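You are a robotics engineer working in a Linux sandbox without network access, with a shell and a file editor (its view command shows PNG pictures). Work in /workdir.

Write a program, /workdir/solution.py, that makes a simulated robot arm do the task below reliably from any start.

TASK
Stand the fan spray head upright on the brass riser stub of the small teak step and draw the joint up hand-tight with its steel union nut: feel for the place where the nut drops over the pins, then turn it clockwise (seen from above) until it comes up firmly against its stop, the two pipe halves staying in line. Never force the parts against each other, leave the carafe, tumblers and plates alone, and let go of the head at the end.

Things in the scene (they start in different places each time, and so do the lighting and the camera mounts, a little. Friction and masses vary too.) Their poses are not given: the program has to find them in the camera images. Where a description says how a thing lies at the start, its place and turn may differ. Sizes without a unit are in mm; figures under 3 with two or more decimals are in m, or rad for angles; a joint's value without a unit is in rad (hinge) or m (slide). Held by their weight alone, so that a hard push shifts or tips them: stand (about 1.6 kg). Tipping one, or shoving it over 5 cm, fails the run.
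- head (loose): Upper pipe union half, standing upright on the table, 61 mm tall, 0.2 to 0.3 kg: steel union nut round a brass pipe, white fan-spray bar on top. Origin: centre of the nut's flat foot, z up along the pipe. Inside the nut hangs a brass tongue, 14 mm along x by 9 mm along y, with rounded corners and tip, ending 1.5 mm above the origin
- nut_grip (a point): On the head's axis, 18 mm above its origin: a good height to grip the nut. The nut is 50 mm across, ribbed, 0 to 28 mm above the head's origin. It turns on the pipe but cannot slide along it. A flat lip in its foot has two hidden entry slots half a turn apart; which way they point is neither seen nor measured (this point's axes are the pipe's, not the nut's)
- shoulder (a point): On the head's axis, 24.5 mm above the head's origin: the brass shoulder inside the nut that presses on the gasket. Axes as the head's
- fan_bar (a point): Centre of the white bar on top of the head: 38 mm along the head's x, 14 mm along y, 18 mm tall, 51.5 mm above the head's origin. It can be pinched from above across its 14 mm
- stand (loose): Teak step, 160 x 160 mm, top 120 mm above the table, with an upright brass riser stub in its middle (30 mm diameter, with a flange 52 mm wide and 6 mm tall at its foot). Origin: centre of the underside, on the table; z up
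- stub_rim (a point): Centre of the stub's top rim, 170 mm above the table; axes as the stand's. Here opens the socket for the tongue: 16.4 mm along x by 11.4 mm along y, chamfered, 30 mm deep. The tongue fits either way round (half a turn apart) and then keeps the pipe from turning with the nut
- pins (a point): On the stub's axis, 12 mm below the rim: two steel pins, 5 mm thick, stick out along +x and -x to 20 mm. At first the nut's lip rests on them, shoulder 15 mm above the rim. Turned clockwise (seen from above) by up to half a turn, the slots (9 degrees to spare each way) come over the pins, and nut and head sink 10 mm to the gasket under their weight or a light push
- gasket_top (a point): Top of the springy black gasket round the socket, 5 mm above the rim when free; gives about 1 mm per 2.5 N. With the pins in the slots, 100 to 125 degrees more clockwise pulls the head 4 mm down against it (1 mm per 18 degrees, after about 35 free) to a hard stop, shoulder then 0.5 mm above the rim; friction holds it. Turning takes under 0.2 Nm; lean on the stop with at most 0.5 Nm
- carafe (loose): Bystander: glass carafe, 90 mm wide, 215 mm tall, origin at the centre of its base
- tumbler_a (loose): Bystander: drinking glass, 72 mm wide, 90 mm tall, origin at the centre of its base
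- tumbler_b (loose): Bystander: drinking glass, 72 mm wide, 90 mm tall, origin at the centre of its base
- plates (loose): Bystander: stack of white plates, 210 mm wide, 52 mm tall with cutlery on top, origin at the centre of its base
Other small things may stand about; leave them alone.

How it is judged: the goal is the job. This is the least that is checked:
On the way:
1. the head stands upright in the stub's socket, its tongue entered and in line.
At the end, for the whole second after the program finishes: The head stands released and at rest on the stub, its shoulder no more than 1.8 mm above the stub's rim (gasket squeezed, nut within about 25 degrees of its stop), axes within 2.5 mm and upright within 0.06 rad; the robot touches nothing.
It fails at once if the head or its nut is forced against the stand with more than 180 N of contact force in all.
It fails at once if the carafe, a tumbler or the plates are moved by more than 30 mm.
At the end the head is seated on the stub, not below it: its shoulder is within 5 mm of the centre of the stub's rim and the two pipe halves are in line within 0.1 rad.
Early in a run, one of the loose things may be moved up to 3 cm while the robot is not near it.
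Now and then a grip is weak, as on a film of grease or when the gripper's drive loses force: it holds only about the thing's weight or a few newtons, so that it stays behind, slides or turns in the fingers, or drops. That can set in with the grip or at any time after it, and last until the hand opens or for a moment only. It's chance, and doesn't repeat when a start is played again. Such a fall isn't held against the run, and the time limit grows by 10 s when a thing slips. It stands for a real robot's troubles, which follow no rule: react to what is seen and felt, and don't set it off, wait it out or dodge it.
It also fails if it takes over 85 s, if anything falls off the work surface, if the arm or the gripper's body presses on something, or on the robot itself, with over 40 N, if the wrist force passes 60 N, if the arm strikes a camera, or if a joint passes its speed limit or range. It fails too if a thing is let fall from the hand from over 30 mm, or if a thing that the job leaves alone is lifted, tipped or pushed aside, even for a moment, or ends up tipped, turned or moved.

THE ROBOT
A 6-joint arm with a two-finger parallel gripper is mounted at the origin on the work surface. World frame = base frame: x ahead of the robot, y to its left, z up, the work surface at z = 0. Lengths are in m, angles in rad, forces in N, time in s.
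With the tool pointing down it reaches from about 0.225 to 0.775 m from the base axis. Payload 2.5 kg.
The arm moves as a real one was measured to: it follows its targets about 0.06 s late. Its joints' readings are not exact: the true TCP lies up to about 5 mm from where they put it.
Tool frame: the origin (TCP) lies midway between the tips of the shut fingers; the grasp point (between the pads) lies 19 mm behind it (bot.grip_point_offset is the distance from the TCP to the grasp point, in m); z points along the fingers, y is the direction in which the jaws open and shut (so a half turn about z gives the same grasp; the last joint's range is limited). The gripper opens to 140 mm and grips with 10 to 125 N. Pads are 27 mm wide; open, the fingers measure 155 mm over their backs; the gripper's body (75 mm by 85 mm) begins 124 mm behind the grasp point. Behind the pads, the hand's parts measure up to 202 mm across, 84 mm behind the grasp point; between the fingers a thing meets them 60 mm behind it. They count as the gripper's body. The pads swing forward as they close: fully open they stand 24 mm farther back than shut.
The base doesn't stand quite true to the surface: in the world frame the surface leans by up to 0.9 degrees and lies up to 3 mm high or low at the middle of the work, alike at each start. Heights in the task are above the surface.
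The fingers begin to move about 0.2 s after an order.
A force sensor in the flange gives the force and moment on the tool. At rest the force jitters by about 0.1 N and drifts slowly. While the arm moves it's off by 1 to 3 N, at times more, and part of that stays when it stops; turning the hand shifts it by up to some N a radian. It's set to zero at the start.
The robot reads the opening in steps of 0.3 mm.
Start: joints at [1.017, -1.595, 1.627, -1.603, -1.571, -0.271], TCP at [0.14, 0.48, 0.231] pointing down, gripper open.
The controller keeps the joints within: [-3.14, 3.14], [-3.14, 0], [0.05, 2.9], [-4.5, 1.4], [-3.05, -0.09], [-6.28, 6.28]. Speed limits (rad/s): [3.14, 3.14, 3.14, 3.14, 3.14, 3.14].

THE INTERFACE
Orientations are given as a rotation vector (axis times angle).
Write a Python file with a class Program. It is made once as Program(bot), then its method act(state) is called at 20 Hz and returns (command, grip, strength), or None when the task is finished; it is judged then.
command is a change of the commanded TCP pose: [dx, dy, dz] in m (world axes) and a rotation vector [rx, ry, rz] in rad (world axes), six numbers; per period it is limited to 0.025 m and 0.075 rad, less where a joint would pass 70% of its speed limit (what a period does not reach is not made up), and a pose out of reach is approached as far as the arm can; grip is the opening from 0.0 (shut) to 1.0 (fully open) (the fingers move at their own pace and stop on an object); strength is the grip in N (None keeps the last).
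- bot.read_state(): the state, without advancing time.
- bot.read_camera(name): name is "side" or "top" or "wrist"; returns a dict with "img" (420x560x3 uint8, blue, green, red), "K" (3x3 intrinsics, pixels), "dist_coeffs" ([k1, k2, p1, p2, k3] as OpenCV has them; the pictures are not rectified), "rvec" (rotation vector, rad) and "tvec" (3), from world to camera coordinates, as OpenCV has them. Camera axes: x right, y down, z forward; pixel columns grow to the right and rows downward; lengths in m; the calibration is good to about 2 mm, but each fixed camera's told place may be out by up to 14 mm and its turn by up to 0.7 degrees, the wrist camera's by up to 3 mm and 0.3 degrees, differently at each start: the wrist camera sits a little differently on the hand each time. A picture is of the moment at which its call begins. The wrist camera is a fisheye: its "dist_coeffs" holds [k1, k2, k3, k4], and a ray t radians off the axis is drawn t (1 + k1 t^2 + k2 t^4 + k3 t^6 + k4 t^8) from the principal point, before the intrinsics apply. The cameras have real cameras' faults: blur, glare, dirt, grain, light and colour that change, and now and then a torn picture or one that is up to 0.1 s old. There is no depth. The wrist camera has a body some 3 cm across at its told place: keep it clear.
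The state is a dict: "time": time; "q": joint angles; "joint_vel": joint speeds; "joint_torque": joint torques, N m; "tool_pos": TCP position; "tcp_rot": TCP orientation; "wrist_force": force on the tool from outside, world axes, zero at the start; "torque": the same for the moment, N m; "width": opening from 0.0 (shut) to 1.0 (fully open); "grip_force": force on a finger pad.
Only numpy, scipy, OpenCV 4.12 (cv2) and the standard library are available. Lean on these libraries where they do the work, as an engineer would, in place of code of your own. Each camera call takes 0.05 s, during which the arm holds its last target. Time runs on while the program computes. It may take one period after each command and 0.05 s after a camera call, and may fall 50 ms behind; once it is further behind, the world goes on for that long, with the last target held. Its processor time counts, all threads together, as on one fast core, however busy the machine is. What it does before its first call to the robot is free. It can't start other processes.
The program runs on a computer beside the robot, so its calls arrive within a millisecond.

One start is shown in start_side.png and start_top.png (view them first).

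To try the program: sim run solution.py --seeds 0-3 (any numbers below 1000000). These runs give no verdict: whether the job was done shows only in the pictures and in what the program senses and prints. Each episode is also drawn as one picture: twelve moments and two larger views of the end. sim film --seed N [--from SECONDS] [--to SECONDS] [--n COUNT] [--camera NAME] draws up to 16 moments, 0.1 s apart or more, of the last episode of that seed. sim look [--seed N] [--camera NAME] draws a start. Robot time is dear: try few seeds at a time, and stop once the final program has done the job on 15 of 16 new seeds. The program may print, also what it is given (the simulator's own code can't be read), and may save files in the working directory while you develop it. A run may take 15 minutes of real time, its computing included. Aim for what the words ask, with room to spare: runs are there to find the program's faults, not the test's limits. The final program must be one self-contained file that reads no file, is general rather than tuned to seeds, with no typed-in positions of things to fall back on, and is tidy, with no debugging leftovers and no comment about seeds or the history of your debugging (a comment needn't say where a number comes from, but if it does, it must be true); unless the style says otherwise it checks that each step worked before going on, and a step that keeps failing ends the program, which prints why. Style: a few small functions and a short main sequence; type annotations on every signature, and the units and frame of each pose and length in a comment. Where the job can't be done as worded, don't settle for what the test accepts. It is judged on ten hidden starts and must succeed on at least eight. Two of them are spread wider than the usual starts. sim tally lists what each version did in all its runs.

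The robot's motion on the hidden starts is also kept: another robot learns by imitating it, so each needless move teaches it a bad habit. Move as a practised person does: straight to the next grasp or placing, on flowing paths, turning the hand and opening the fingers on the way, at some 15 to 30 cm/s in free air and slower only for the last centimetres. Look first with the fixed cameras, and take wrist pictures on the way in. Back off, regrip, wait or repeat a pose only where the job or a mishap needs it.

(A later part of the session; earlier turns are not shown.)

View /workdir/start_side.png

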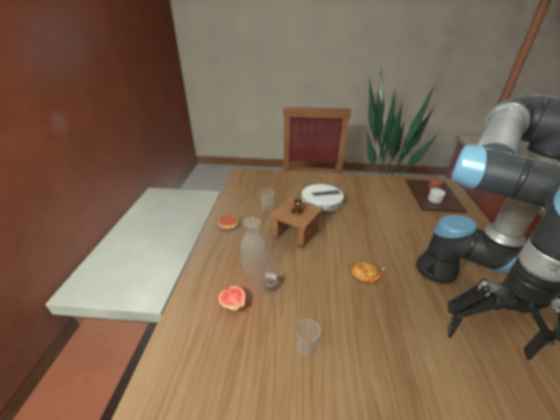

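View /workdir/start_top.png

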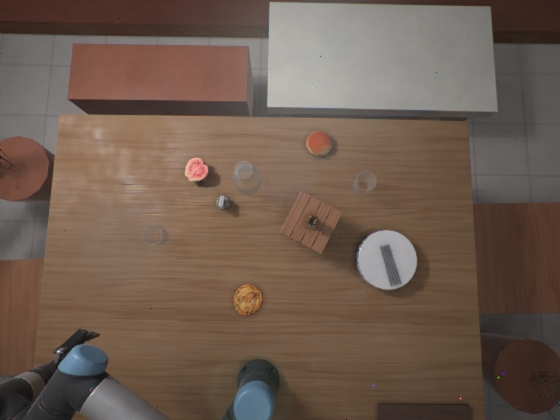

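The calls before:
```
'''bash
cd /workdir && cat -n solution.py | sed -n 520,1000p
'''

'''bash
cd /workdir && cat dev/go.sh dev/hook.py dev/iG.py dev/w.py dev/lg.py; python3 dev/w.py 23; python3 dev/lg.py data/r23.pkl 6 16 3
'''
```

```text
   520	    arm: Arm, top: View, layers: list[Layer], yaws: Array, sure: float, avoid: Sequence[Array] = ()
   521	) -> tuple[Array, float]:
   522	    """A part's rough pose and its score: from the top picture, or from further pictures while that is not sure."""
   523	    best = search(top, layers, WORKSPACE, WORKSPACE_HALF, 3 * MM, yaws, avoid)
   524	    for camera in ("side", "top"):
   525	        if best[1] < sure:
   526	            other = search(arm.look(camera), layers, WORKSPACE, WORKSPACE_HALF, 3 * MM, yaws, avoid)
   527	            best = max(best, other, key=lambda result: result[1])
   528	    return best
   529	
   530	
   531	def survey(arm: Arm, not_head: Sequence[Array] = ()) -> Scene:
   532	    """Find the head, the stand and the carafe to a few cm with the fixed cameras."""
   533	    top = arm.look("top")
   534	    stand, score = locate(arm, top, STAND_AFAR, half_turn(30), sure=0.43)
   535	    if score < 0.3:
   536	        raise Failure("the fixed cameras do not show the stand")
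   537	    head, score = locate(arm, top, HEAD, half_turn(12), sure=0.36, avoid=[stand, *not_head])
   538	    if score < (0.36 if not_head else 0.22):
   539	        raise Failure("the fixed cameras do not show the head standing upright")
   540	    carafe, _ = search(top, CARAFE, WORKSPACE, WORKSPACE_HALF, 6 * MM, half_turn(1), [head])
   541	    return Scene(head, stand, carafe, top)
   542	
   543	
   544	def see_head(view: View, near: Array, reach: float = 60 * MM) -> Optional[Array]:
   545	    """The pose of the upright head in a wrist picture, if it is within reach of near and at about its height."""
   546	    view = replace(view, hand=None)
   547	    guess, score = search(view, HEAD, near, reach, 1.5 * MM, half_turn(18))
   548	    pose, quality = fit(view, HEAD_EDGES, guess)
   549	    if quality < 0.78:  # the match may be out by a hole or two along the bar
   550	        fits = [fit(view, HEAD_EDGES, np.append(place(guess, x * X), guess[3])) for x in HOLE_XS]
   551	        pose, quality = max(fits, key=lambda result: result[1])
   552	    return pose if quality > 0.62 and score + quality > 1.02 else None
   553	
   554	
   555	def see_held(view: View) -> Optional[Array]:
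   556	    """The head's pose in the hand frame, if a wrist picture shows it between the fingers."""
   557	    head = see_head(view, view.hand[:3] - GRIP_HEIGHT * Z, 20 * MM)
   558	    return None if head is None else np.append(local(view.hand, head[:3]), head[3] - view.hand[3])
   559	
   560	
   561	def see_stand(view: View, scene: Scene, any_yaw: bool = False) -> bool:
   562	    """Improve the stand's pose from a wrist picture; returns whether it was measured finely."""
   563	    if view.clear(place(scene.stand, STAND_EDGES.points)).mean() < 0.05:
   564	        return False
   565	    yaws = half_turn(30) if any_yaw else scene.stand[3] + np.arange(-3, 4) * 4 * DEG
   566	    guess, score = search(view, STAND_NEAR, scene.stand, 65 * MM, 2.5 * MM, yaws)
   567	    pose, quality = fit(view, STAND_EDGES, guess, reach=6)
   568	    fine = score > 0.15 and quality > 0.42
   569	    if fine or score > 0.28:
   570	        scene.stand = pose if fine else guess
   571	    return fine
   572	
   573	
   574	def measure_held(arm: Arm, before: Optional[Array] = None) -> Array:
   575	    """The head's pose in the hand frame; the one known before stands unless the head has clearly slid."""
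   576	    for _ in range(3):
   577	        held = see_held(arm.look())
   578	        if held is not None:
   579	            return held if before is None or np.linalg.norm(held[:3] - before[:3]) > 3.5 * MM else before
   580	    raise Mishap("the head is not seen between the fingers")
   581	
   582	
   583	def see_in_socket(arm: Arm, scene: Scene) -> Optional[Array]:
   584	    """The head's pose, if the wrist camera shows it standing in the socket."""
   585	    for _ in range(3):
   586	        head = see_head(arm.look(), scene.stand[:3] + ON_GASKET * Z, 20 * MM)
   587	        if head is not None and distance(head, scene.stand) < 8 * MM and head[2] - scene.stand[2] < ON_PINS + 5 * MM:
   588	            return head
   589	    return None
   590	
   591	
   592	def leans_on_stub(arm: Arm, scene: Scene) -> bool:
   593	    """Whether the wrist camera shows the head on the stub at all; left loose, it can rock over on the pins."""
   594	    view = replace(arm.look(), hand=None)
   595	    return search(view, HEAD, scene.stand[:3] + ON_PINS * Z, 25 * MM, 1.5 * MM, half_turn(18))[1] > 0.27
   596	
   597	
   598	def level(arm: Arm, scene: Scene, held: Array) -> float:
   599	    """Height of the held head's origin in the stand's frame."""
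   600	    return arm.hand()[2] + held[2] - scene.stand[2]
   601	
   602	
   603	# ---------------------------------------------------------------- planning
   604	
   605	WHOLE_TURN, LAST_TURN = 320 * DEG, 145 * DEG  # the most the nut can need: in all, and once it has dropped
   606	
   607	
   608	def safe_height(scene: Scene, points: Array) -> Array:
   609	    """The lowest TCP height at which the hand may pass over each world point."""
   610	    height = np.full(len(points), 115 * MM)  # clears tumblers, plates and food
   611	    for thing, radius, top in (
   612	        (scene.stand, 140 * MM, DECK),  # the stand's radii allow for its being some cm from where it was seen
   613	        (scene.stand, 60 * MM, GASKET_TOP),
   614	        (scene.carafe, CARAFE_RADIUS, CARAFE_TOP),
   615	    ):
   616	        gap = distance(points, thing) - radius
   617	        under_pads, under_links = gap < 45 * MM, gap < 110 * MM
   618	        height = np.maximum(height, np.select([under_pads, under_links], [top + 22 * MM, top - 50 * MM]))
   619	    return height
   620	
   621	
   622	def climb_timing(scene: Scene, low: Array, far: Array, apex: float, crossing: float) -> tuple[float, float]:
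   623	    """Seconds for the gentlest safe climb from low to apex, and its head start on the crossing to far."""
   624	    rise = lift(apex - low[2])
   625	    for ends_after in np.arange(crossing, -0.1, -0.1):
   626	        seconds, lead = max(ends_after, duration(rise)), max(duration(rise) - ends_after, 0)
   627	        times = np.linspace(0, seconds, 30)
   628	        path = low + Glide(rise, 0, seconds).done(times) + Glide((far - low) * [1, 1, 0, 0], lead, crossing).done(times)
   629	        floor = np.minimum(safe_height(scene, path), low[2] + 4 * distance(path, low))
   630	        if np.all(path[:, 2] > np.minimum(floor, apex) - 3 * MM):
   631	            break
   632	    return seconds, lead
   633	
   634	
   635	def travel(arm: Arm, scene: Scene, goal: Array) -> None:
   636	    """Start one flowing move to goal, as straight as the things on the table allow."""
   637	    start = arm.goal()
   638	    cross = (goal - start) * [1, 1, 0, 1]
   639	    crossing = duration(cross)
   640	    on_the_way = safe_height(scene, np.linspace(start, goal, 20)).max() - 8 * MM
   641	    apex = max(start[2], goal[2], on_the_way if distance(start, goal) > 40 * MM else 0)
   642	    rising, lead = climb_timing(scene, start, goal, apex, crossing) if apex > start[2] else (PERIOD, 0.0)
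   643	    sinking, lag = climb_timing(scene, goal, start, apex, crossing) if apex > goal[2] else (PERIOD, 0.0)
   644	    arm.glide(lift(apex - start[2]), rising)
   645	    arm.glide(cross, crossing, lead)
   646	    arm.glide(lift(goal[2] - apex), sinking, max(lead + crossing + lag - sinking, 0))
   647	
   648	
   649	def crowding(scene: Scene, yaws: Array) -> Array:
   650	    """How near the hand comes to other things when gripping the head at each yaw; 0 is all clear."""
   651	    cells, step = 30, 5 * MM
   652	    tint = cv2.GaussianBlur(scene.top.plan(scene.head[:3] + 40 * MM * Z, cells, step)[0], (0, 0), 1.5) @ COOL
   653	    clutter = np.clip(np.abs(tint - np.median(tint)) / 0.1 - 0.5, 0, 1)  # whatever is not coloured like the table
   654	    outline = np.array([[x, y, 0] for x in (-20, 0, 20) for y in (-105, -85, -65, -50, 50, 65, 85, 105)]) * MM
   655	    fingers = np.array([place(above(scene.head, 0, yaw), outline) for yaw in yaws])
   656	    cameras = np.array([place(above(scene.head, 0, yaw), 75 * MM * X) for yaw in yaws])
   657	    to_stand = np.abs(local(scene.stand, fingers)[..., :2]).max(2).min(1) - DECK_HALF
   658	    to_carafe = np.minimum(distance(fingers, scene.carafe).min(1), distance(cameras, scene.carafe)) - CARAFE_RADIUS
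   659	    rows, cols = np.moveaxis(np.round((fingers - scene.head[:3])[..., :2] / step).astype(int) + cells, -1, 0)
   660	    squeeze = sum((np.maximum(45 * MM - gap, 0) / (15 * MM)) ** 2 for gap in (to_stand, to_carafe))
   661	    return squeeze + 0.5 * clutter[rows, cols].sum(1)
   662	
   663	
   664	def grip_yaw(arm: Arm, scene: Scene) -> float:
   665	    """The hand's yaw for gripping the round nut.
   666	
   667	    It keeps the fingers clear of other things and leaves the wrist room for the whole turn;
   668	    beyond that it turns the hand little and has the camera face the way the hand goes.
   669	    """
   670	    yaws = arm.home[3] + np.arange(-15, 13) * 10 * DEG
   671	    at_stand = yaws + wrap(scene.stand[3] - scene.head[3], np.pi)
   672	    cramped = np.array([arm.wrist_room(above(scene.stand, 0, yaw)) < WHOLE_TURN for yaw in at_stand])
   673	    ahead = [yaws - bearing(scene.head, scene.stand), at_stand - bearing(scene.head, scene.stand)]
   674	    if distance(arm.target, scene.head) > 0.1:
   675	        ahead.append(yaws - bearing(arm.target, scene.head))
   676	    blind = np.maximum(0.2 - np.cos(ahead), 0).sum(0)
   677	    return yaws[np.argmin(crowding(scene, yaws) + 2 * cramped + 0.35 * np.abs(yaws - arm.target[3]) + 0.6 * blind)]
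   678	
   679	
   680	def over_socket(stand: Array, held: Array, near_yaw: float) -> Array:
   681	    """The hand pose, turned little from near_yaw, in which the held head hovers in line with the socket."""
   682	    yaw = near_yaw + wrap(stand[3] - held[3] - near_yaw, np.pi)
   683	    return np.append(stand[:3] + HOVER * Z - turn(yaw) @ held[:3], yaw)
   684	
   685	
   686	# ---------------------------------------------------------------- fetching the head
   687	
   688	
   689	def approach(arm: Arm, scene: Scene) -> Steps:
   690	    """Bring the open hand over the head, measuring it and the stand on the way in."""
   691	    if np.abs(local(scene.stand, scene.head[:3])[:2]).max() < DECK_HALF + 15 * MM:
   692	        raise Failure("the head is on or against the stand, where the fingers have no room")
   693	    yaw = grip_yaw(arm, scene)
   694	    arm.opening = OPEN
   695	    travel(arm, scene, above(scene.head, LOOK_HEIGHT, yaw))
   696	    for seconds_left in (0.8, 0.25, 0.0, 0.0, 0.0):
   697	        yield from arm.until(seconds_left)
   698	        view = arm.look()
   699	        see_stand(view, scene)
   700	        head = see_head(view, scene.head)
   701	        if head is not None:
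   702	            correction, scene.head = distance(head, scene.head), head
   703	            arm.steer(above(head, LOOK_HEIGHT, yaw))
   704	            if seconds_left < 0.5 and correction < 8 * MM:
   705	                return
   706	    raise Mishap("no upright head is seen under the hand")
   707	
   708	
   709	def close_on_nut(arm: Arm) -> Steps:
   710	    """Shut the fingers on the nut; returns held."""
   711	    arm.opening = SHUT
   712	    for _ in range(20):
   713	        before = arm.width()
   714	        yield
   715	        if arm.on_nut() and before - arm.width() < 0.4 * MM and arm.state["grip_force"] > GRIP / 2:
   716	            return measure_held(arm)
   717	    raise Mishap("the fingers did not close firmly on the nut")
   718	
   719	
   720	def pick(arm: Arm, scene: Scene) -> Steps:
   721	    """Go down round the head and grip its nut; returns held."""
   722	    down = lift(GRIP_HEIGHT - LOOK_HEIGHT)
   723	    arm.glide(down, duration(down, 0.18), max(arm.time_left() - 0.4, 0))
   724	    arm.tare()
   725	    for _ in arm.until(0.15):
   726	        yield
   727	        if arm.feel()[0] > 12:
   728	            raise Mishap("the fingers met something on the way down")
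   729	    held = yield from close_on_nut(arm)
   730	    scene.head[:3] = place(arm.hand(), held[:3])
   731	    if abs(held[0]) > 6 * MM or held[2] < -17 * MM:
   732	        raise Mishap("the nut is not in the middle of the pads")
   733	    return held
   734	
   735	
   736	def holding(arm: Arm, steps: Steps) -> Steps:
   737	    """Run steps for as long as the head stays in the fingers."""
   738	    for _ in steps:
   739	        yield
   740	        if not arm.on_nut():
   741	            raise Mishap("the head slipped out of the fingers")
   742	
   743	
   744	def carry(arm: Arm, scene: Scene, held: Array) -> Steps:
   745	    """Carry the head to just above the socket, measuring both in the same pictures; returns held."""
   746	    travel(arm, scene, over_socket(scene.stand, held, arm.target[3]))
   747	    tolerance = 3 * MM
   748	    for seconds_left in (0.65, 0.0, 0.0, 0.0, 0.0, 0.0):
   749	        yield from holding(arm, arm.until(seconds_left))
   750	        view = arm.look()
   751	        at_rest, seen = not seconds_left, see_held(view)
   752	        measured = see_stand(view, scene) or (at_rest and see_stand(view, scene, any_yaw=True))
   753	        held = held if seen is None else seen
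   754	        goal = over_socket(scene.stand, held, arm.goal()[3])
   755	        if at_rest and not measured:  # stand off, to bring the flange out from behind the head
   756	            goal[:3], tolerance = place(goal, -25 * MM * X), 30 * MM
   757	        arm.steer(goal)
   758	        if measured and seen is not None and distance(goal, view.hand) < tolerance:
   759	            return held
   760	    raise Mishap("the head and the stub are not seen in line")
   761	
   762	
   763	def lower(arm: Arm, scene: Scene, held: Array) -> Steps:
   764	    """Lower the head until something bears it, slowing as it nears the pins."""
   765	    levels, speeds = [ON_PINS + 2 * MM, ON_PINS + 7 * MM, GASKET_TOP + 3 * MM, HOVER], np.array([4, 22, 22, 40]) * MM
   766	    while arm.feel()[0] < 3.5 and level(arm, scene, held) > ON_GASKET:
   767	        sink = np.interp(level(arm, scene, held), levels, speeds) if arm.feel()[0] < 2.5 else 0
   768	        comply(arm, held, push=5, sink=sink)
   769	        yield
   770	
   771	
   772	def feel_for_socket(arm: Arm, held: Array) -> Steps:
   773	    """Slide the caught head round a widening spiral, under a light push, until it sinks."""
   774	    start = arm.hand()[2]
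   775	    for n in range(110):
   776	        if arm.hand()[2] < start - 2.5 * MM:
   777	            return
   778	        arm.glide(np.append(turn(0.35 * n) @ X * n * 0.02 * MM, 0.02 * np.cos(0.2 * n)), PERIOD)
   779	        comply(arm, held, push=5)
   780	        yield
   781	    raise Mishap("the tongue did not find the socket")
   782	
   783	
   784	def insert(arm: Arm, scene: Scene, held: Array) -> Steps:
   785	    """Enter the tongue until the nut rests on the pins, which then fix the stand's place; returns held."""
   786	    yield from arm.until(0.15)
   787	    arm.tare()
   788	    for _ in range(4):
   789	        yield from holding(arm, lower(arm, scene, held))
   790	        held = measure_held(arm, held)
   791	        excess = level(arm, scene, held) - ON_PINS
   792	        if abs(excess) < 4.5 * MM:
   793	            scene.stand[:3] = place(arm.hand(), held[:3]) - ON_PINS * Z
   794	        if excess < 4.5 * MM:
   795	            return held
   796	        yield from holding(arm, feel_for_socket(arm, held))
   797	    raise Mishap("the tongue did not go in")
   798	
   799	
   800	def over_stand(arm: Arm, scene: Scene) -> bool:
   801	    return distance(arm.target, scene.stand) < DECK_HALF
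   802	
   803	
   804	def put_back(arm: Arm, scene: Scene) -> Steps:
   805	    """Stand the held head where it was picked up."""
   806	    arm.steer(arm.target + lift(max(scene.stand[2] + HOVER + 20 * MM - arm.target[2], 0)))
   807	    yield from arm.until(0.1)
   808	    travel(arm, scene, above(scene.head, 30 * MM, arm.target[3]))
   809	    yield from arm.until()
   810	    arm.tare()
   811	    while arm.feel()[0] < 4 and arm.target[2] > scene.head[2]:
   812	        comply(arm, np.zeros(4), push=5, sink=12 * MM)
   813	        yield
   814	
   815	
   816	def let_go(arm: Arm, head_z: float) -> Steps:
   817	    """Open the fingers and lift them clear of a head whose origin is at this world height."""
   818	    arm.opening = OPEN
   819	    for _ in range(20):
   820	        yield
   821	        if arm.width() > 2 * NUT_RADIUS + 10 * MM:
   822	            arm.steer(arm.target + lift(max(head_z + LOOK_HEIGHT - arm.target[2], 0)))
   823	            return (yield from arm.until())
   824	    raise Failure("the fingers do not open")
   825	
   826	
   827	def find_head_again(arm: Arm, scene: Scene, not_head: list[Array]) -> Steps:
   828	    """Look for the loose head where it stood and under the hand, else with the fixed cameras; returns the scene."""
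   829	    view = arm.look()
   830	    for near in (scene.head, np.append(view.hand[:2], scene.head[2])):
   831	        head = see_head(view, near)
   832	        if head is not None:
   833	            return replace(scene, head=head)
   834	    not_head.append(scene.head)
   835	    travel(arm, scene, arm.home)
   836	    yield from arm.until()
   837	    return survey(arm, not_head)
   838	
   839	
   840	def seat_head(arm: Arm, scene: Scene) -> Steps:
   841	    """Get the head into the socket, starting over after a mishap; returns the scene, and held if it still is."""
   842	    not_head: list[Array] = []
   843	    for _ in range(4):
   844	        try:
   845	            yield from approach(arm, scene)
   846	            held = yield from pick(arm, scene)
   847	            held = yield from carry(arm, scene, held)
   848	            return scene, (yield from insert(arm, scene, held))
   849	        except Mishap as mishap:
   850	            print(f"Mishap: {mishap}.")
   851	        arm.glides.clear()
   852	        yield from wait(0.3)
   853	        if over_stand(arm, scene):
   854	            if see_in_socket(arm, scene) is not None or (not arm.on_nut() and leans_on_stub(arm, scene)):
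   855	                return scene, None
   856	            if arm.on_nut():
   857	                yield from put_back(arm, scene)
   858	        yield from let_go(arm, scene.stand[2] + ON_PINS if over_stand(arm, scene) else scene.head[2])
   859	        scene = yield from find_head_again(arm, scene, not_head)
   860	    raise Failure("the head could not be stood in the socket")
   861	
   862	
   863	# ---------------------------------------------------------------- making the joint
   864	
   865	BRISK, GENTLE = 0.9, 0.23  # rad/s: turning the nut freely, and near its stop
   866	STOP_RISE = 0.13  # Nm within a few degrees; with the arm's lag the nut then leans on its stop with about 0.3 Nm
   867	
   868	
   869	def find_slots(arm: Arm, scene: Scene, held: Array) -> Steps:
   870	    """Turn the nut under a light push, slowing as the push gives way, until it starts to drop over the pins."""
   871	    start_yaw, start = arm.target[3], level(arm, scene, held)
   872	    spin, twists = 0.0, [arm.feel()[2]] * 4
   873	    while level(arm, scene, held) > start - 3 * MM:
   874	        if start_yaw - arm.target[3] > 215 * DEG or arm.wrist_room(arm.target) < 0 or len(twists) > 10 / PERIOD:
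   875	            raise Mishap("the nut did not drop")
   876	        up, _, twist = arm.feel()
   877	        blocked = twist - twists[-4] > STOP_RISE
   878	        spin = -GENTLE if blocked else min(spin + 0.25, BRISK * np.clip((up - 1.5) / 3, 0.1, 1))
   879	        twists.append(twist)
   880	        comply(arm, held, push=6.5, spin=spin, sink=8 * MM if up < 2.5 else 0)
   881	        yield
   882	
   883	
   884	def follow_drop(arm: Arm, scene: Scene, held: Array) -> Steps:
   885	    """Sink with the nut until the gasket pushes back; returns held."""
   886	    for _ in range(30):
   887	        up, height = arm.feel()[0], level(arm, scene, held)
   888	        if height < TIGHT or (height < ON_GASKET + 1.5 * MM and up > 2):
   889	            break
   890	        comply(arm, held, push=5, sink=14 * MM if up < 3 else 0)
   891	        yield
   892	    held = measure_held(arm, held)
   893	    if level(arm, scene, held) > ON_GASKET + 2.5 * MM:
   894	        raise Mishap("the nut did not go down to the gasket")
   895	    return held
   896	
   897	
   898	def draw_up(arm: Arm, held: Array, free_turn: float) -> Steps:
   899	    """Turn the nut, briskly through the angle known to be free, until the moment rises sharply at its stop."""
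   900	    start_yaw, spin, twists = arm.target[3], 0.0, [arm.feel()[2]] * 10
   901	    while start_yaw - arm.target[3] < LAST_TURN and arm.wrist_room(arm.target) > 0:
   902	        to_go = free_turn - (start_yaw - arm.target[3])
   903	        spin = min(spin + 0.25, np.interp(to_go, [0, 12 * DEG], [GENTLE, BRISK]))
   904	        comply(arm, held, push=3, spin=spin)
   905	        yield
   906	        twists.append(arm.feel()[2])
   907	        running = np.median(twists[-10:-2])
   908	        if twists[-1] - running > (STOP_RISE if to_go < 0 else 0.2):
   909	            yield from wait(0.15)
   910	            if arm.feel()[2] - running > STOP_RISE:
   911	                return
   912	    raise Mishap("the hand turned without coming to the nut's stop")
   913	
   914	
   915	def tighten(arm: Arm, scene: Scene, held: Array) -> Steps:
   916	    """Bring the nut from wherever it is to its stop, and check that the gasket is squeezed."""
   917	    free_turn, slack = 0.0, 4.5 * MM  # after a fresh grip the level is known from pictures only
   918	    if level(arm, scene, held) > (ON_PINS + ON_GASKET) / 2:
   919	        yield from find_slots(arm, scene, held)
   920	        held = yield from follow_drop(arm, scene, held)
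   921	        free_turn, slack = 108 * DEG, 2 * MM
   922	    yield from draw_up(arm, held, free_turn)
   923	    if level(arm, scene, measure_held(arm, held)) > TIGHT + slack:
   924	        raise Mishap("the nut stopped before the gasket was squeezed")
   925	
   926	
   927	def regrip(arm: Arm, scene: Scene) -> Steps:
   928	    """Leave the head in its socket and take the nut afresh, with room for the wrist to turn; returns held."""
   929	    arm.opening = OPEN
   930	    yield from wait(0.4)
   931	    head = see_in_socket(arm, scene)
   932	    on_pins = head is None or head[2] - scene.stand[2] > (ON_PINS + ON_GASKET) / 2
   933	    yaw = arm.target[3] + max((WHOLE_TURN if on_pins else LAST_TURN) - arm.wrist_room(arm.target), 0)
   934	    if head is None:  # it leans on the pins: jaws that close across them set it upright
   935	        head, yaw = scene.stand[:3] + ON_PINS * Z, yaw + wrap(scene.stand[3] - yaw, np.pi)
   936	    arm.steer(above(head, GRIP_HEIGHT, yaw))
   937	    yield from arm.until()
   938	    yield from wait(0.15)
   939	    arm.tare()
   940	    arm.zero[2] -= 2.5  # about the head's weight, which the hand is to bear again
   941	    return (yield from close_on_nut(arm))
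   942	
   943	
   944	def make_joint(arm: Arm, scene: Scene, held: Optional[Array]) -> Steps:
   945	    """Tighten the nut, taking a fresh grip after each mishap; returns whether it came up to its stop."""
   946	    for _ in range(5):
   947	        try:
   948	            if held is None:
   949	                held = yield from regrip(arm, scene)
   950	            yield from tighten(arm, scene, held)
   951	            return True
   952	        except Mishap as mishap:
   953	            print(f"Mishap: {mishap}.")
   954	            held = None
   955	    return False
   956	
   957	
   958	def job(arm: Arm) -> Steps:
   959	    calibrate_wrist_camera(arm)
   960	    scene, held = yield from seat_head(arm, survey(arm))
   961	    tight = yield from make_joint(arm, scene, held)
   962	    yield from let_go(arm, arm.target[2] - GRIP_HEIGHT)
   963	    if not tight:
   964	        raise Failure("the nut could not be drawn up to its stop")
   965	    if see_in_socket(arm, scene) is None:
   966	        raise Failure("the released head is not seen on the stub")
   967	    print("Done: the nut is drawn up to its stop and the head is released.")
   968	
   969	
   970	class Program:
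   971	    def __init__(self, bot: Any) -> None:
   972	        self.arm = Arm(bot)
   973	        self.steps = job(self.arm)
   974	
   975	    def act(self, state: dict[str, Any]) -> Optional[tuple[Array, float, float]]:
   976	        self.arm.sense(state)
   977	        try:
   978	            next(self.steps)
   979	        except StopIteration:
   980	            return None
   981	        except Failure as failure:
   982	            print(f"Stopped: {failure}.")
   983	            return None
   984	        return self.arm.command()
```

```text
#!/bin/bash
cd /workdir; cat solution.py dev/hook.py $INJ > dev/try.py
for s in "$@"; do rm -f data/run.pkl; sim run dev/try.py --seeds $s | grep -v '^1 run' | grep -v '^ *$'; mv data/run.pkl data/r$s.pkl; done


import pickle as _pk, time as _tm, traceback as _tb
_P = Program
class _Bot:
    def __init__(s, b): s.b = b; s.pics = []; s.grip_point_offset = b.grip_point_offset
    def read_state(s): s.st = s.b.read_state(); return s.st
    def read_camera(s, n):
        c = s.b.read_camera(n); s.pics.append(dict(c, state=s.st, name=n)); return c
class Program(_P):
    def __init__(s, bot):
        s.wb = _Bot(bot); s.log = []; super().__init__(s.wb)
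    def act(s, st):
        g = s.steps; names = []
        while g is not None and hasattr(g, 'gi_code'): names.append(g.gi_code.co_name); g = g.gi_yieldfrom
        names = [n for n in names if n not in ('job', 'until', 'wait', 'holding')]
        s.log.append(dict(st, cmd=s.arm.target[:3].copy(), yaw=s.arm.target[3], tag=getattr(s.arm, 'tag', names[-1] if names else ''), zero=s.arm.zero))
        try: r = super().act(st)
        except Exception: _tb.print_exc(); print(_tb.format_exc()); r = None
        if r is None: _pk.dump((s.log, s.wb.pics, s.arm.mount_error), open('/workdir/data/run.pkl', 'wb'))
        return r


np.set_printoptions(precision=4, suppress=True)
_search, _fit, _sh, _ss = search, fit, see_head, see_stand
_L = {}
def search(*a, **k):
    r = _search(*a, **k); _L['s'] = r[1]; _L['q'] = 0; return r
def fit(*a, **k):
    r = _fit(*a, **k); _L['q'] = max(_L.get('q', 0), r[1]); return r
def see_head(v, *a):
    r = _sh(v, *a); print('   H %.2f %.2f' % (_L['s'], _L['q']), None if r is None else (local(v.hand, r[:3]) * 1000).round(1), end=''); return r
def see_stand(v, sc, **k):
    _L.update(s=0, q=0); r = _ss(v, sc, **k); print('\n   S %.2f %.2f' % (_L['s'], _L['q']), (sc.stand * 1000).round(1), end=''); return r
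_du = draw_up
def draw_up(arm, held, free):
    y = arm.target[3]; z = arm.hand()[2]; t = arm.feel()[2]
    yield from _du(arm, held, free)
    print('\n   stop after %.0f deg, sank %.1f, twist %.2f' % ((y - arm.target[3]) / DEG, (z - arm.hand()[2]) * 1000, arm.feel()[2] - t))
_ti = tighten
def tighten(arm, sc, held):
    y = arm.target[3]; z = level(arm, sc, held)
    yield from _ti(arm, sc, held)
    print('\n   level %.1f -> %.1f, turned %.0f' % (z * 1000, level(arm, sc, held) * 1000, (y - arm.target[3]) / DEG))
TAG,N,DUR,W='insert',3,6,53
_P2 = Program
class Program(_P2):
    n = 0; state_ = 0
    def act(s, st):
        r = super().act(st)
        if r is None: return r
        if s.state_ == 0 and s.log[-1]['tag'] == TAG: s.n += 1; s.state_ = int(s.n >= N)
        if s.state_ == 1:
            s.k = getattr(s, 'k', 0) + 1
            if r[1] > .45 or s.k > DUR: s.state_ = 2
            else: r = (r[0], W / 140, r[2])
        return r
from u import *
import sys
ims=[]
for f in sys.argv[1:]:
  log,pics,me=pickle.load(open(f'/workdir/data/r{f}.pkl','rb'))
  for p in pics[1:]:
    if p['name']!='wrist': continue
    im=cv2.resize((255*(p['img'][100:380,130:410]/255.)**.7).astype(np.uint8),(380,380),interpolation=cv2.INTER_CUBIC)
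    cv2.putText(im,'%s %.2f'%(f,p['state']['time']),(5,20),0,.6,(0,255,255),2);ims.append(im)
cv2.imwrite('/workdir/pics/a.png',grid(ims[:16],4))
import pickle,sys,numpy as np
log,pics=pickle.load(open(sys.argv[1],'rb'))[:2]
np.set_printoptions(precision=2,suppress=True,linewidth=200,floatmode='fixed',sign=' ')
t0,t1,k=float(sys.argv[2]),float(sys.argv[3]),int(sys.argv[4])
for l in [l for l in log if t0<=l['time']<=t1][::k]: print('%.2f %-6s'%(l['time'],l['tag'][:6]),l['tool_pos']*1000,'%.2f %.1f'%(l['cmd'][2]*1000,np.degrees(l['yaw'])),l['wrist_force'],l['torque'],'%.1f %.1f'%(l['width']*140,l['grip_force']))
6.03 carry  [ 564.08   26.79  193.27] 193.91 58.9 [-1.63  0.09 -1.86] [-0.04 -0.01  0.03] 48.5 30.1
6.17 carry  [ 543.85   60.14  194.91] 196.06 56.0 [-0.03 -1.48 -2.10] [ 0.16  0.09  0.02] 48.5 30.1
6.33 carry  [ 531.22   80.95  197.43] 198.20 54.5 [-0.12 -0.47 -3.18] [ 0.21  0.14  0.04] 48.5 30.1
6.47 carry  [ 527.45   87.11  198.51] 198.68 54.3 [ 0.24 -1.57 -2.26] [ 0.08  0.06  0.05] 48.5 30.1
6.67 insert [ 527.35   87.19  198.70] 199.91 54.2 [ 0.12 -2.11 -2.58] [ 0.01  0.04  0.06] 48.5 30.1
6.83 insert [ 528.64   86.90  197.97] 196.13 54.0 [-0.69 -1.90 -2.36] [-0.02 -0.04  0.05] 48.5 30.1
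6.97 insert [ 528.65   86.90  192.76] 191.27 54.0 [ 0.34 -1.58 -0.24] [-0.01 -0.01  0.03] 52.9 0.0
7.12 seat_h [ 528.70   86.89  191.19] 191.27 54.0 [ 0.13 -1.71  0.21] [-0.01 -0.00  0.04] 52.9 0.0
7.28 seat_h [ 528.85   86.98  191.36] 191.27 54.0 [ 1.68 -2.23  6.61] [ 0.03 -0.09 -0.02] 44.4 27.3
7.62 regrip [ 528.89   86.91  191.54] 191.27 54.0 [ 0.46 -1.28  3.52] [ 0.09  0.13 -0.02] 44.4 26.2
7.78 regrip [ 528.74   86.90  191.31] 191.27 54.0 [ 0.59 -1.49  0.31] [-0.01  0.04  0.02] 66.6 0.0
8.07 regrip [ 528.74   86.89  191.26] 191.26 54.0 [ 0.53 -1.38  0.18] [-0.00  0.02  0.03] 75.9 0.0
8.22 regrip [ 528.75   86.92  191.12] 190.94 52.3 [ 0.61 -0.18  0.10] [ 0.00  0.03 -0.00] 75.9 0.0
8.38 regrip [ 528.81   87.01  190.31] 189.77 46.4 [ 0.30 -1.86 -1.21] [-0.02 -0.01  0.03] 75.9 0.0
8.53 regrip [ 528.93   87.13  188.63] 187.88 36.8 [ 0.92 -2.55 -0.02] [ 0.00  0.02  0.07] 75.9 0.0
8.68 regrip [ 529.05   87.31  186.61] 185.85 26.5 [ 0.33 -1.97 -0.93] [-0.01  0.01  0.04] 75.9 0.0
8.82 regrip [ 529.20   87.50  184.58] 183.82 16.2 [-1.81 -3.45 -0.88] [-0.01  0.01  0.07] 75.9 0.0
8.97 regrip [ 529.33   87.69  182.55] 181.79 5.9 [-0.97 -5.75 -0.19] [ 0.02 -0.00  0.10] 75.9 0.0
9.12 regrip [ 529.47   87.87  180.52] 179.76 -4.4 [-2.10 -5.36  0.25] [ 0.02  0.00  0.09] 75.9 0.0
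9.28 regrip [ 529.60   88.05  178.52] 177.84 -14.2 [-2.95 -4.57  0.38] [ 0.02 -0.02  0.08] 75.9 0.0
9.43 regrip [ 529.69   88.19  176.96] 176.61 -20.4 [-3.46 -7.63 -0.05] [ 0.03 -0.01  0.03] 75.9 0.0
9.57 regrip [ 529.74   88.26  176.28] 176.23 -22.3 [-4.35 -5.64  0.30] [ 0.04 -0.03  0.05] 75.9 0.0
9.72 regrip [ 529.76   88.26  176.21] 176.22 -22.4 [-5.23 -5.96  0.29] [ 0.03 -0.03  0.06] 75.9 0.0
9.88 close_ [ 529.76   88.26  176.22] 176.22 -22.4 [-5.32 -6.49  0.48] [ 0.02 -0.02  0.07] 75.9 0.0
10.03 close_ [ 529.76   88.25  176.21] 176.22 -22.4 [-5.06 -6.19  0.28] [ 0.04 -0.02  0.07] 75.9 0.0
10.18 close_ [ 530.16   88.77  176.66] 176.22 -22.4 [-2.33 -2.07  4.77] [ 1.49 -0.57  0.04] 52.1 28.7
10.32 close_ [ 530.18   88.80  176.68] 176.22 -22.4 [-2.69 -2.28  4.67] [ 1.42 -0.60  0.04] 52.1 28.7
10.47 close_ [ 530.18   88.80  176.68] 176.22 -22.4 [-2.62 -2.12  4.71] [ 1.42 -0.59  0.03] 52.1 28.7
10.62 close_ [ 530.19   88.81  176.69] 176.22 -22.4 [-2.51 -2.12  4.62] [ 1.42 -0.60  0.02] 52.1 28.7
10.78 close_ [ 530.19   88.81  176.69] 176.22 -22.4 [-2.52 -1.95  4.52] [ 1.42 -0.59  0.04] 52.1 28.7
10.93 regrip [ 530.18   88.80  176.67] 176.22 -22.4 [-2.59 -2.43  4.71] [ 1.43 -0.60  0.04] 52.1 28.7
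11.07 regrip [ 529.87   88.44  176.42] 176.22 -22.4 [-4.61 -6.23  0.00] [ 0.01  0.01  0.03] 61.9 0.0
11.22 regrip [ 529.76   88.27  176.21] 176.22 -22.4 [-4.11 -6.42  0.11] [ 0.03 -0.02  0.03] 75.9 0.0
11.53 regrip [ 529.76   88.26  176.22] 176.22 -22.4 [-4.24 -6.46  0.48] [ 0.02 -0.01  0.03] 75.9 0.0
11.68 regrip [ 529.76   88.25  176.22] 176.22 -22.4 [-4.31 -6.63  0.45] [ 0.02 -0.01  0.04] 75.9 0.0
11.82 close_ [ 529.76   88.26  176.22] 176.22 -22.4 [-4.36 -6.35  0.40] [ 0.02 -0.02  0.02] 75.9 0.0
11.97 close_ [ 529.76   88.26  176.22] 176.22 -22.4 [-4.40 -6.67  0.15] [ 0.02 -0.02  0.03] 66.0 0.0
12.12 close_ [ 530.07   88.78  176.54] 176.22 -22.4 [-2.68 -1.95  3.23] [ 1.38 -0.48  0.02] 52.9 28.9
12.28 close_ [ 530.06   88.79  176.55] 176.22 -22.4 [-2.88 -2.21  3.31] [ 1.37 -0.46  0.02] 52.9 28.9
12.43 close_ [ 530.06   88.79  176.55] 176.22 -22.4 [-2.58 -1.91  3.25] [ 1.37 -0.48  0.02] 52.9 28.9
12.57 close_ [ 530.07   88.79  176.54] 176.22 -22.4 [-2.73 -1.81  3.07] [ 1.37 -0.47  0.02] 52.9 28.9
12.72 close_ [ 530.07   88.80  176.55] 176.22 -22.4 [-2.72 -2.11  3.21] [ 1.38 -0.47  0.02] 52.9 28.9
12.88 regrip [ 530.07   88.79  176.55] 176.22 -22.4 [-2.59 -2.23  3.08] [ 1.37 -0.47  0.02] 52.9 28.9
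13.03 regrip [ 529.76   88.31  176.25] 176.22 -22.4 [-4.07 -5.82  0.32] [ 0.02 -0.01  0.01] 74.5 0.0
13.32 regrip [ 529.76   88.26  176.22] 176.22 -22.4 [-3.84 -5.64  0.10] [ 0.02 -0.01  0.04] 75.9 0.0
13.47 regrip [ 529.76   88.26  176.21] 176.22 -22.4 [-3.86 -5.88  0.14] [ 0.03 -0.01  0.03] 75.9 0.0
13.62 regrip [ 529.76   88.26  176.22] 176.22 -22.4 [-3.92 -5.76  0.25] [ 0.03 -0.02  0.03] 75.9 0.0
13.78 close_ [ 529.77   88.26  176.22] 176.22 -22.4 [-3.87 -5.66  0.20] [ 0.01 -0.02  0.04] 75.9 0.0
13.93 close_ [ 529.86   88.51  176.26] 176.22 -22.4 [-5.88 -2.21 10.05] [ 1.48  0.46  0.05] 54.0 19.1
14.07 close_ [ 530.05   88.76  176.53] 176.22 -22.4 [-3.05 -2.99  2.91] [ 1.27 -0.41  0.02] 53.2 29.0
14.22 close_ [ 530.05   88.76  176.53] 176.22 -22.4 [-3.05 -3.01  2.82] [ 1.27 -0.42  0.03] 53.2 29.0
14.38 close_ [ 530.04   88.76  176.53] 176.22 -22.4 [-3.02 -3.04  2.74] [ 1.27 -0.42  0.03] 53.2 29.0
14.53 close_ [ 530.05   88.75  176.53] 176.22 -22.4 [-3.25 -2.98  2.57] [ 1.27 -0.41  0.03] 53.2 29.0
14.68 regrip [ 530.05   88.75  176.54] 176.22 -22.4 [-3.30 -2.95  3.07] [ 1.27 -0.42  0.03] 53.2 29.0
14.82 regrip [ 530.05   88.76  176.54] 176.22 -22.4 [-3.08 -2.71  3.08] [ 1.27 -0.44  0.03] 53.2 29.0
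14.97 regrip [ 529.76   88.27  176.22] 176.22 -22.4 [-3.86 -6.70 -0.16] [ 0.02 -0.01  0.03] 75.9 0.0
15.28 regrip [ 529.76   88.26  176.22] 176.22 -22.4 [-4.20 -6.56 -0.25] [ 0.02 -0.02  0.00] 75.9 0.0
15.43 regrip [ 529.76   88.26  176.22] 176.22 -22.4 [-3.96 -6.32  0.09] [ 0.01 -0.00  0.02] 75.9 0.0
15.57 close_ [ 529.77   88.26  176.22] 176.22 -22.4 [-3.92 -6.34 -0.06] [ 0.02 -0.01  0.00] 75.9 0.0
15.72 close_ [ 529.76   88.26  176.21] 176.22 -22.4 [-3.99 -6.59  0.01] [ 0.01 -0.01  0.02] 75.9 0.0
15.88 close_ [ 530.01   88.72  176.52] 176.22 -22.4 [-3.55 -3.06  2.32] [ 1.21 -0.31  0.02] 53.2 28.7
```

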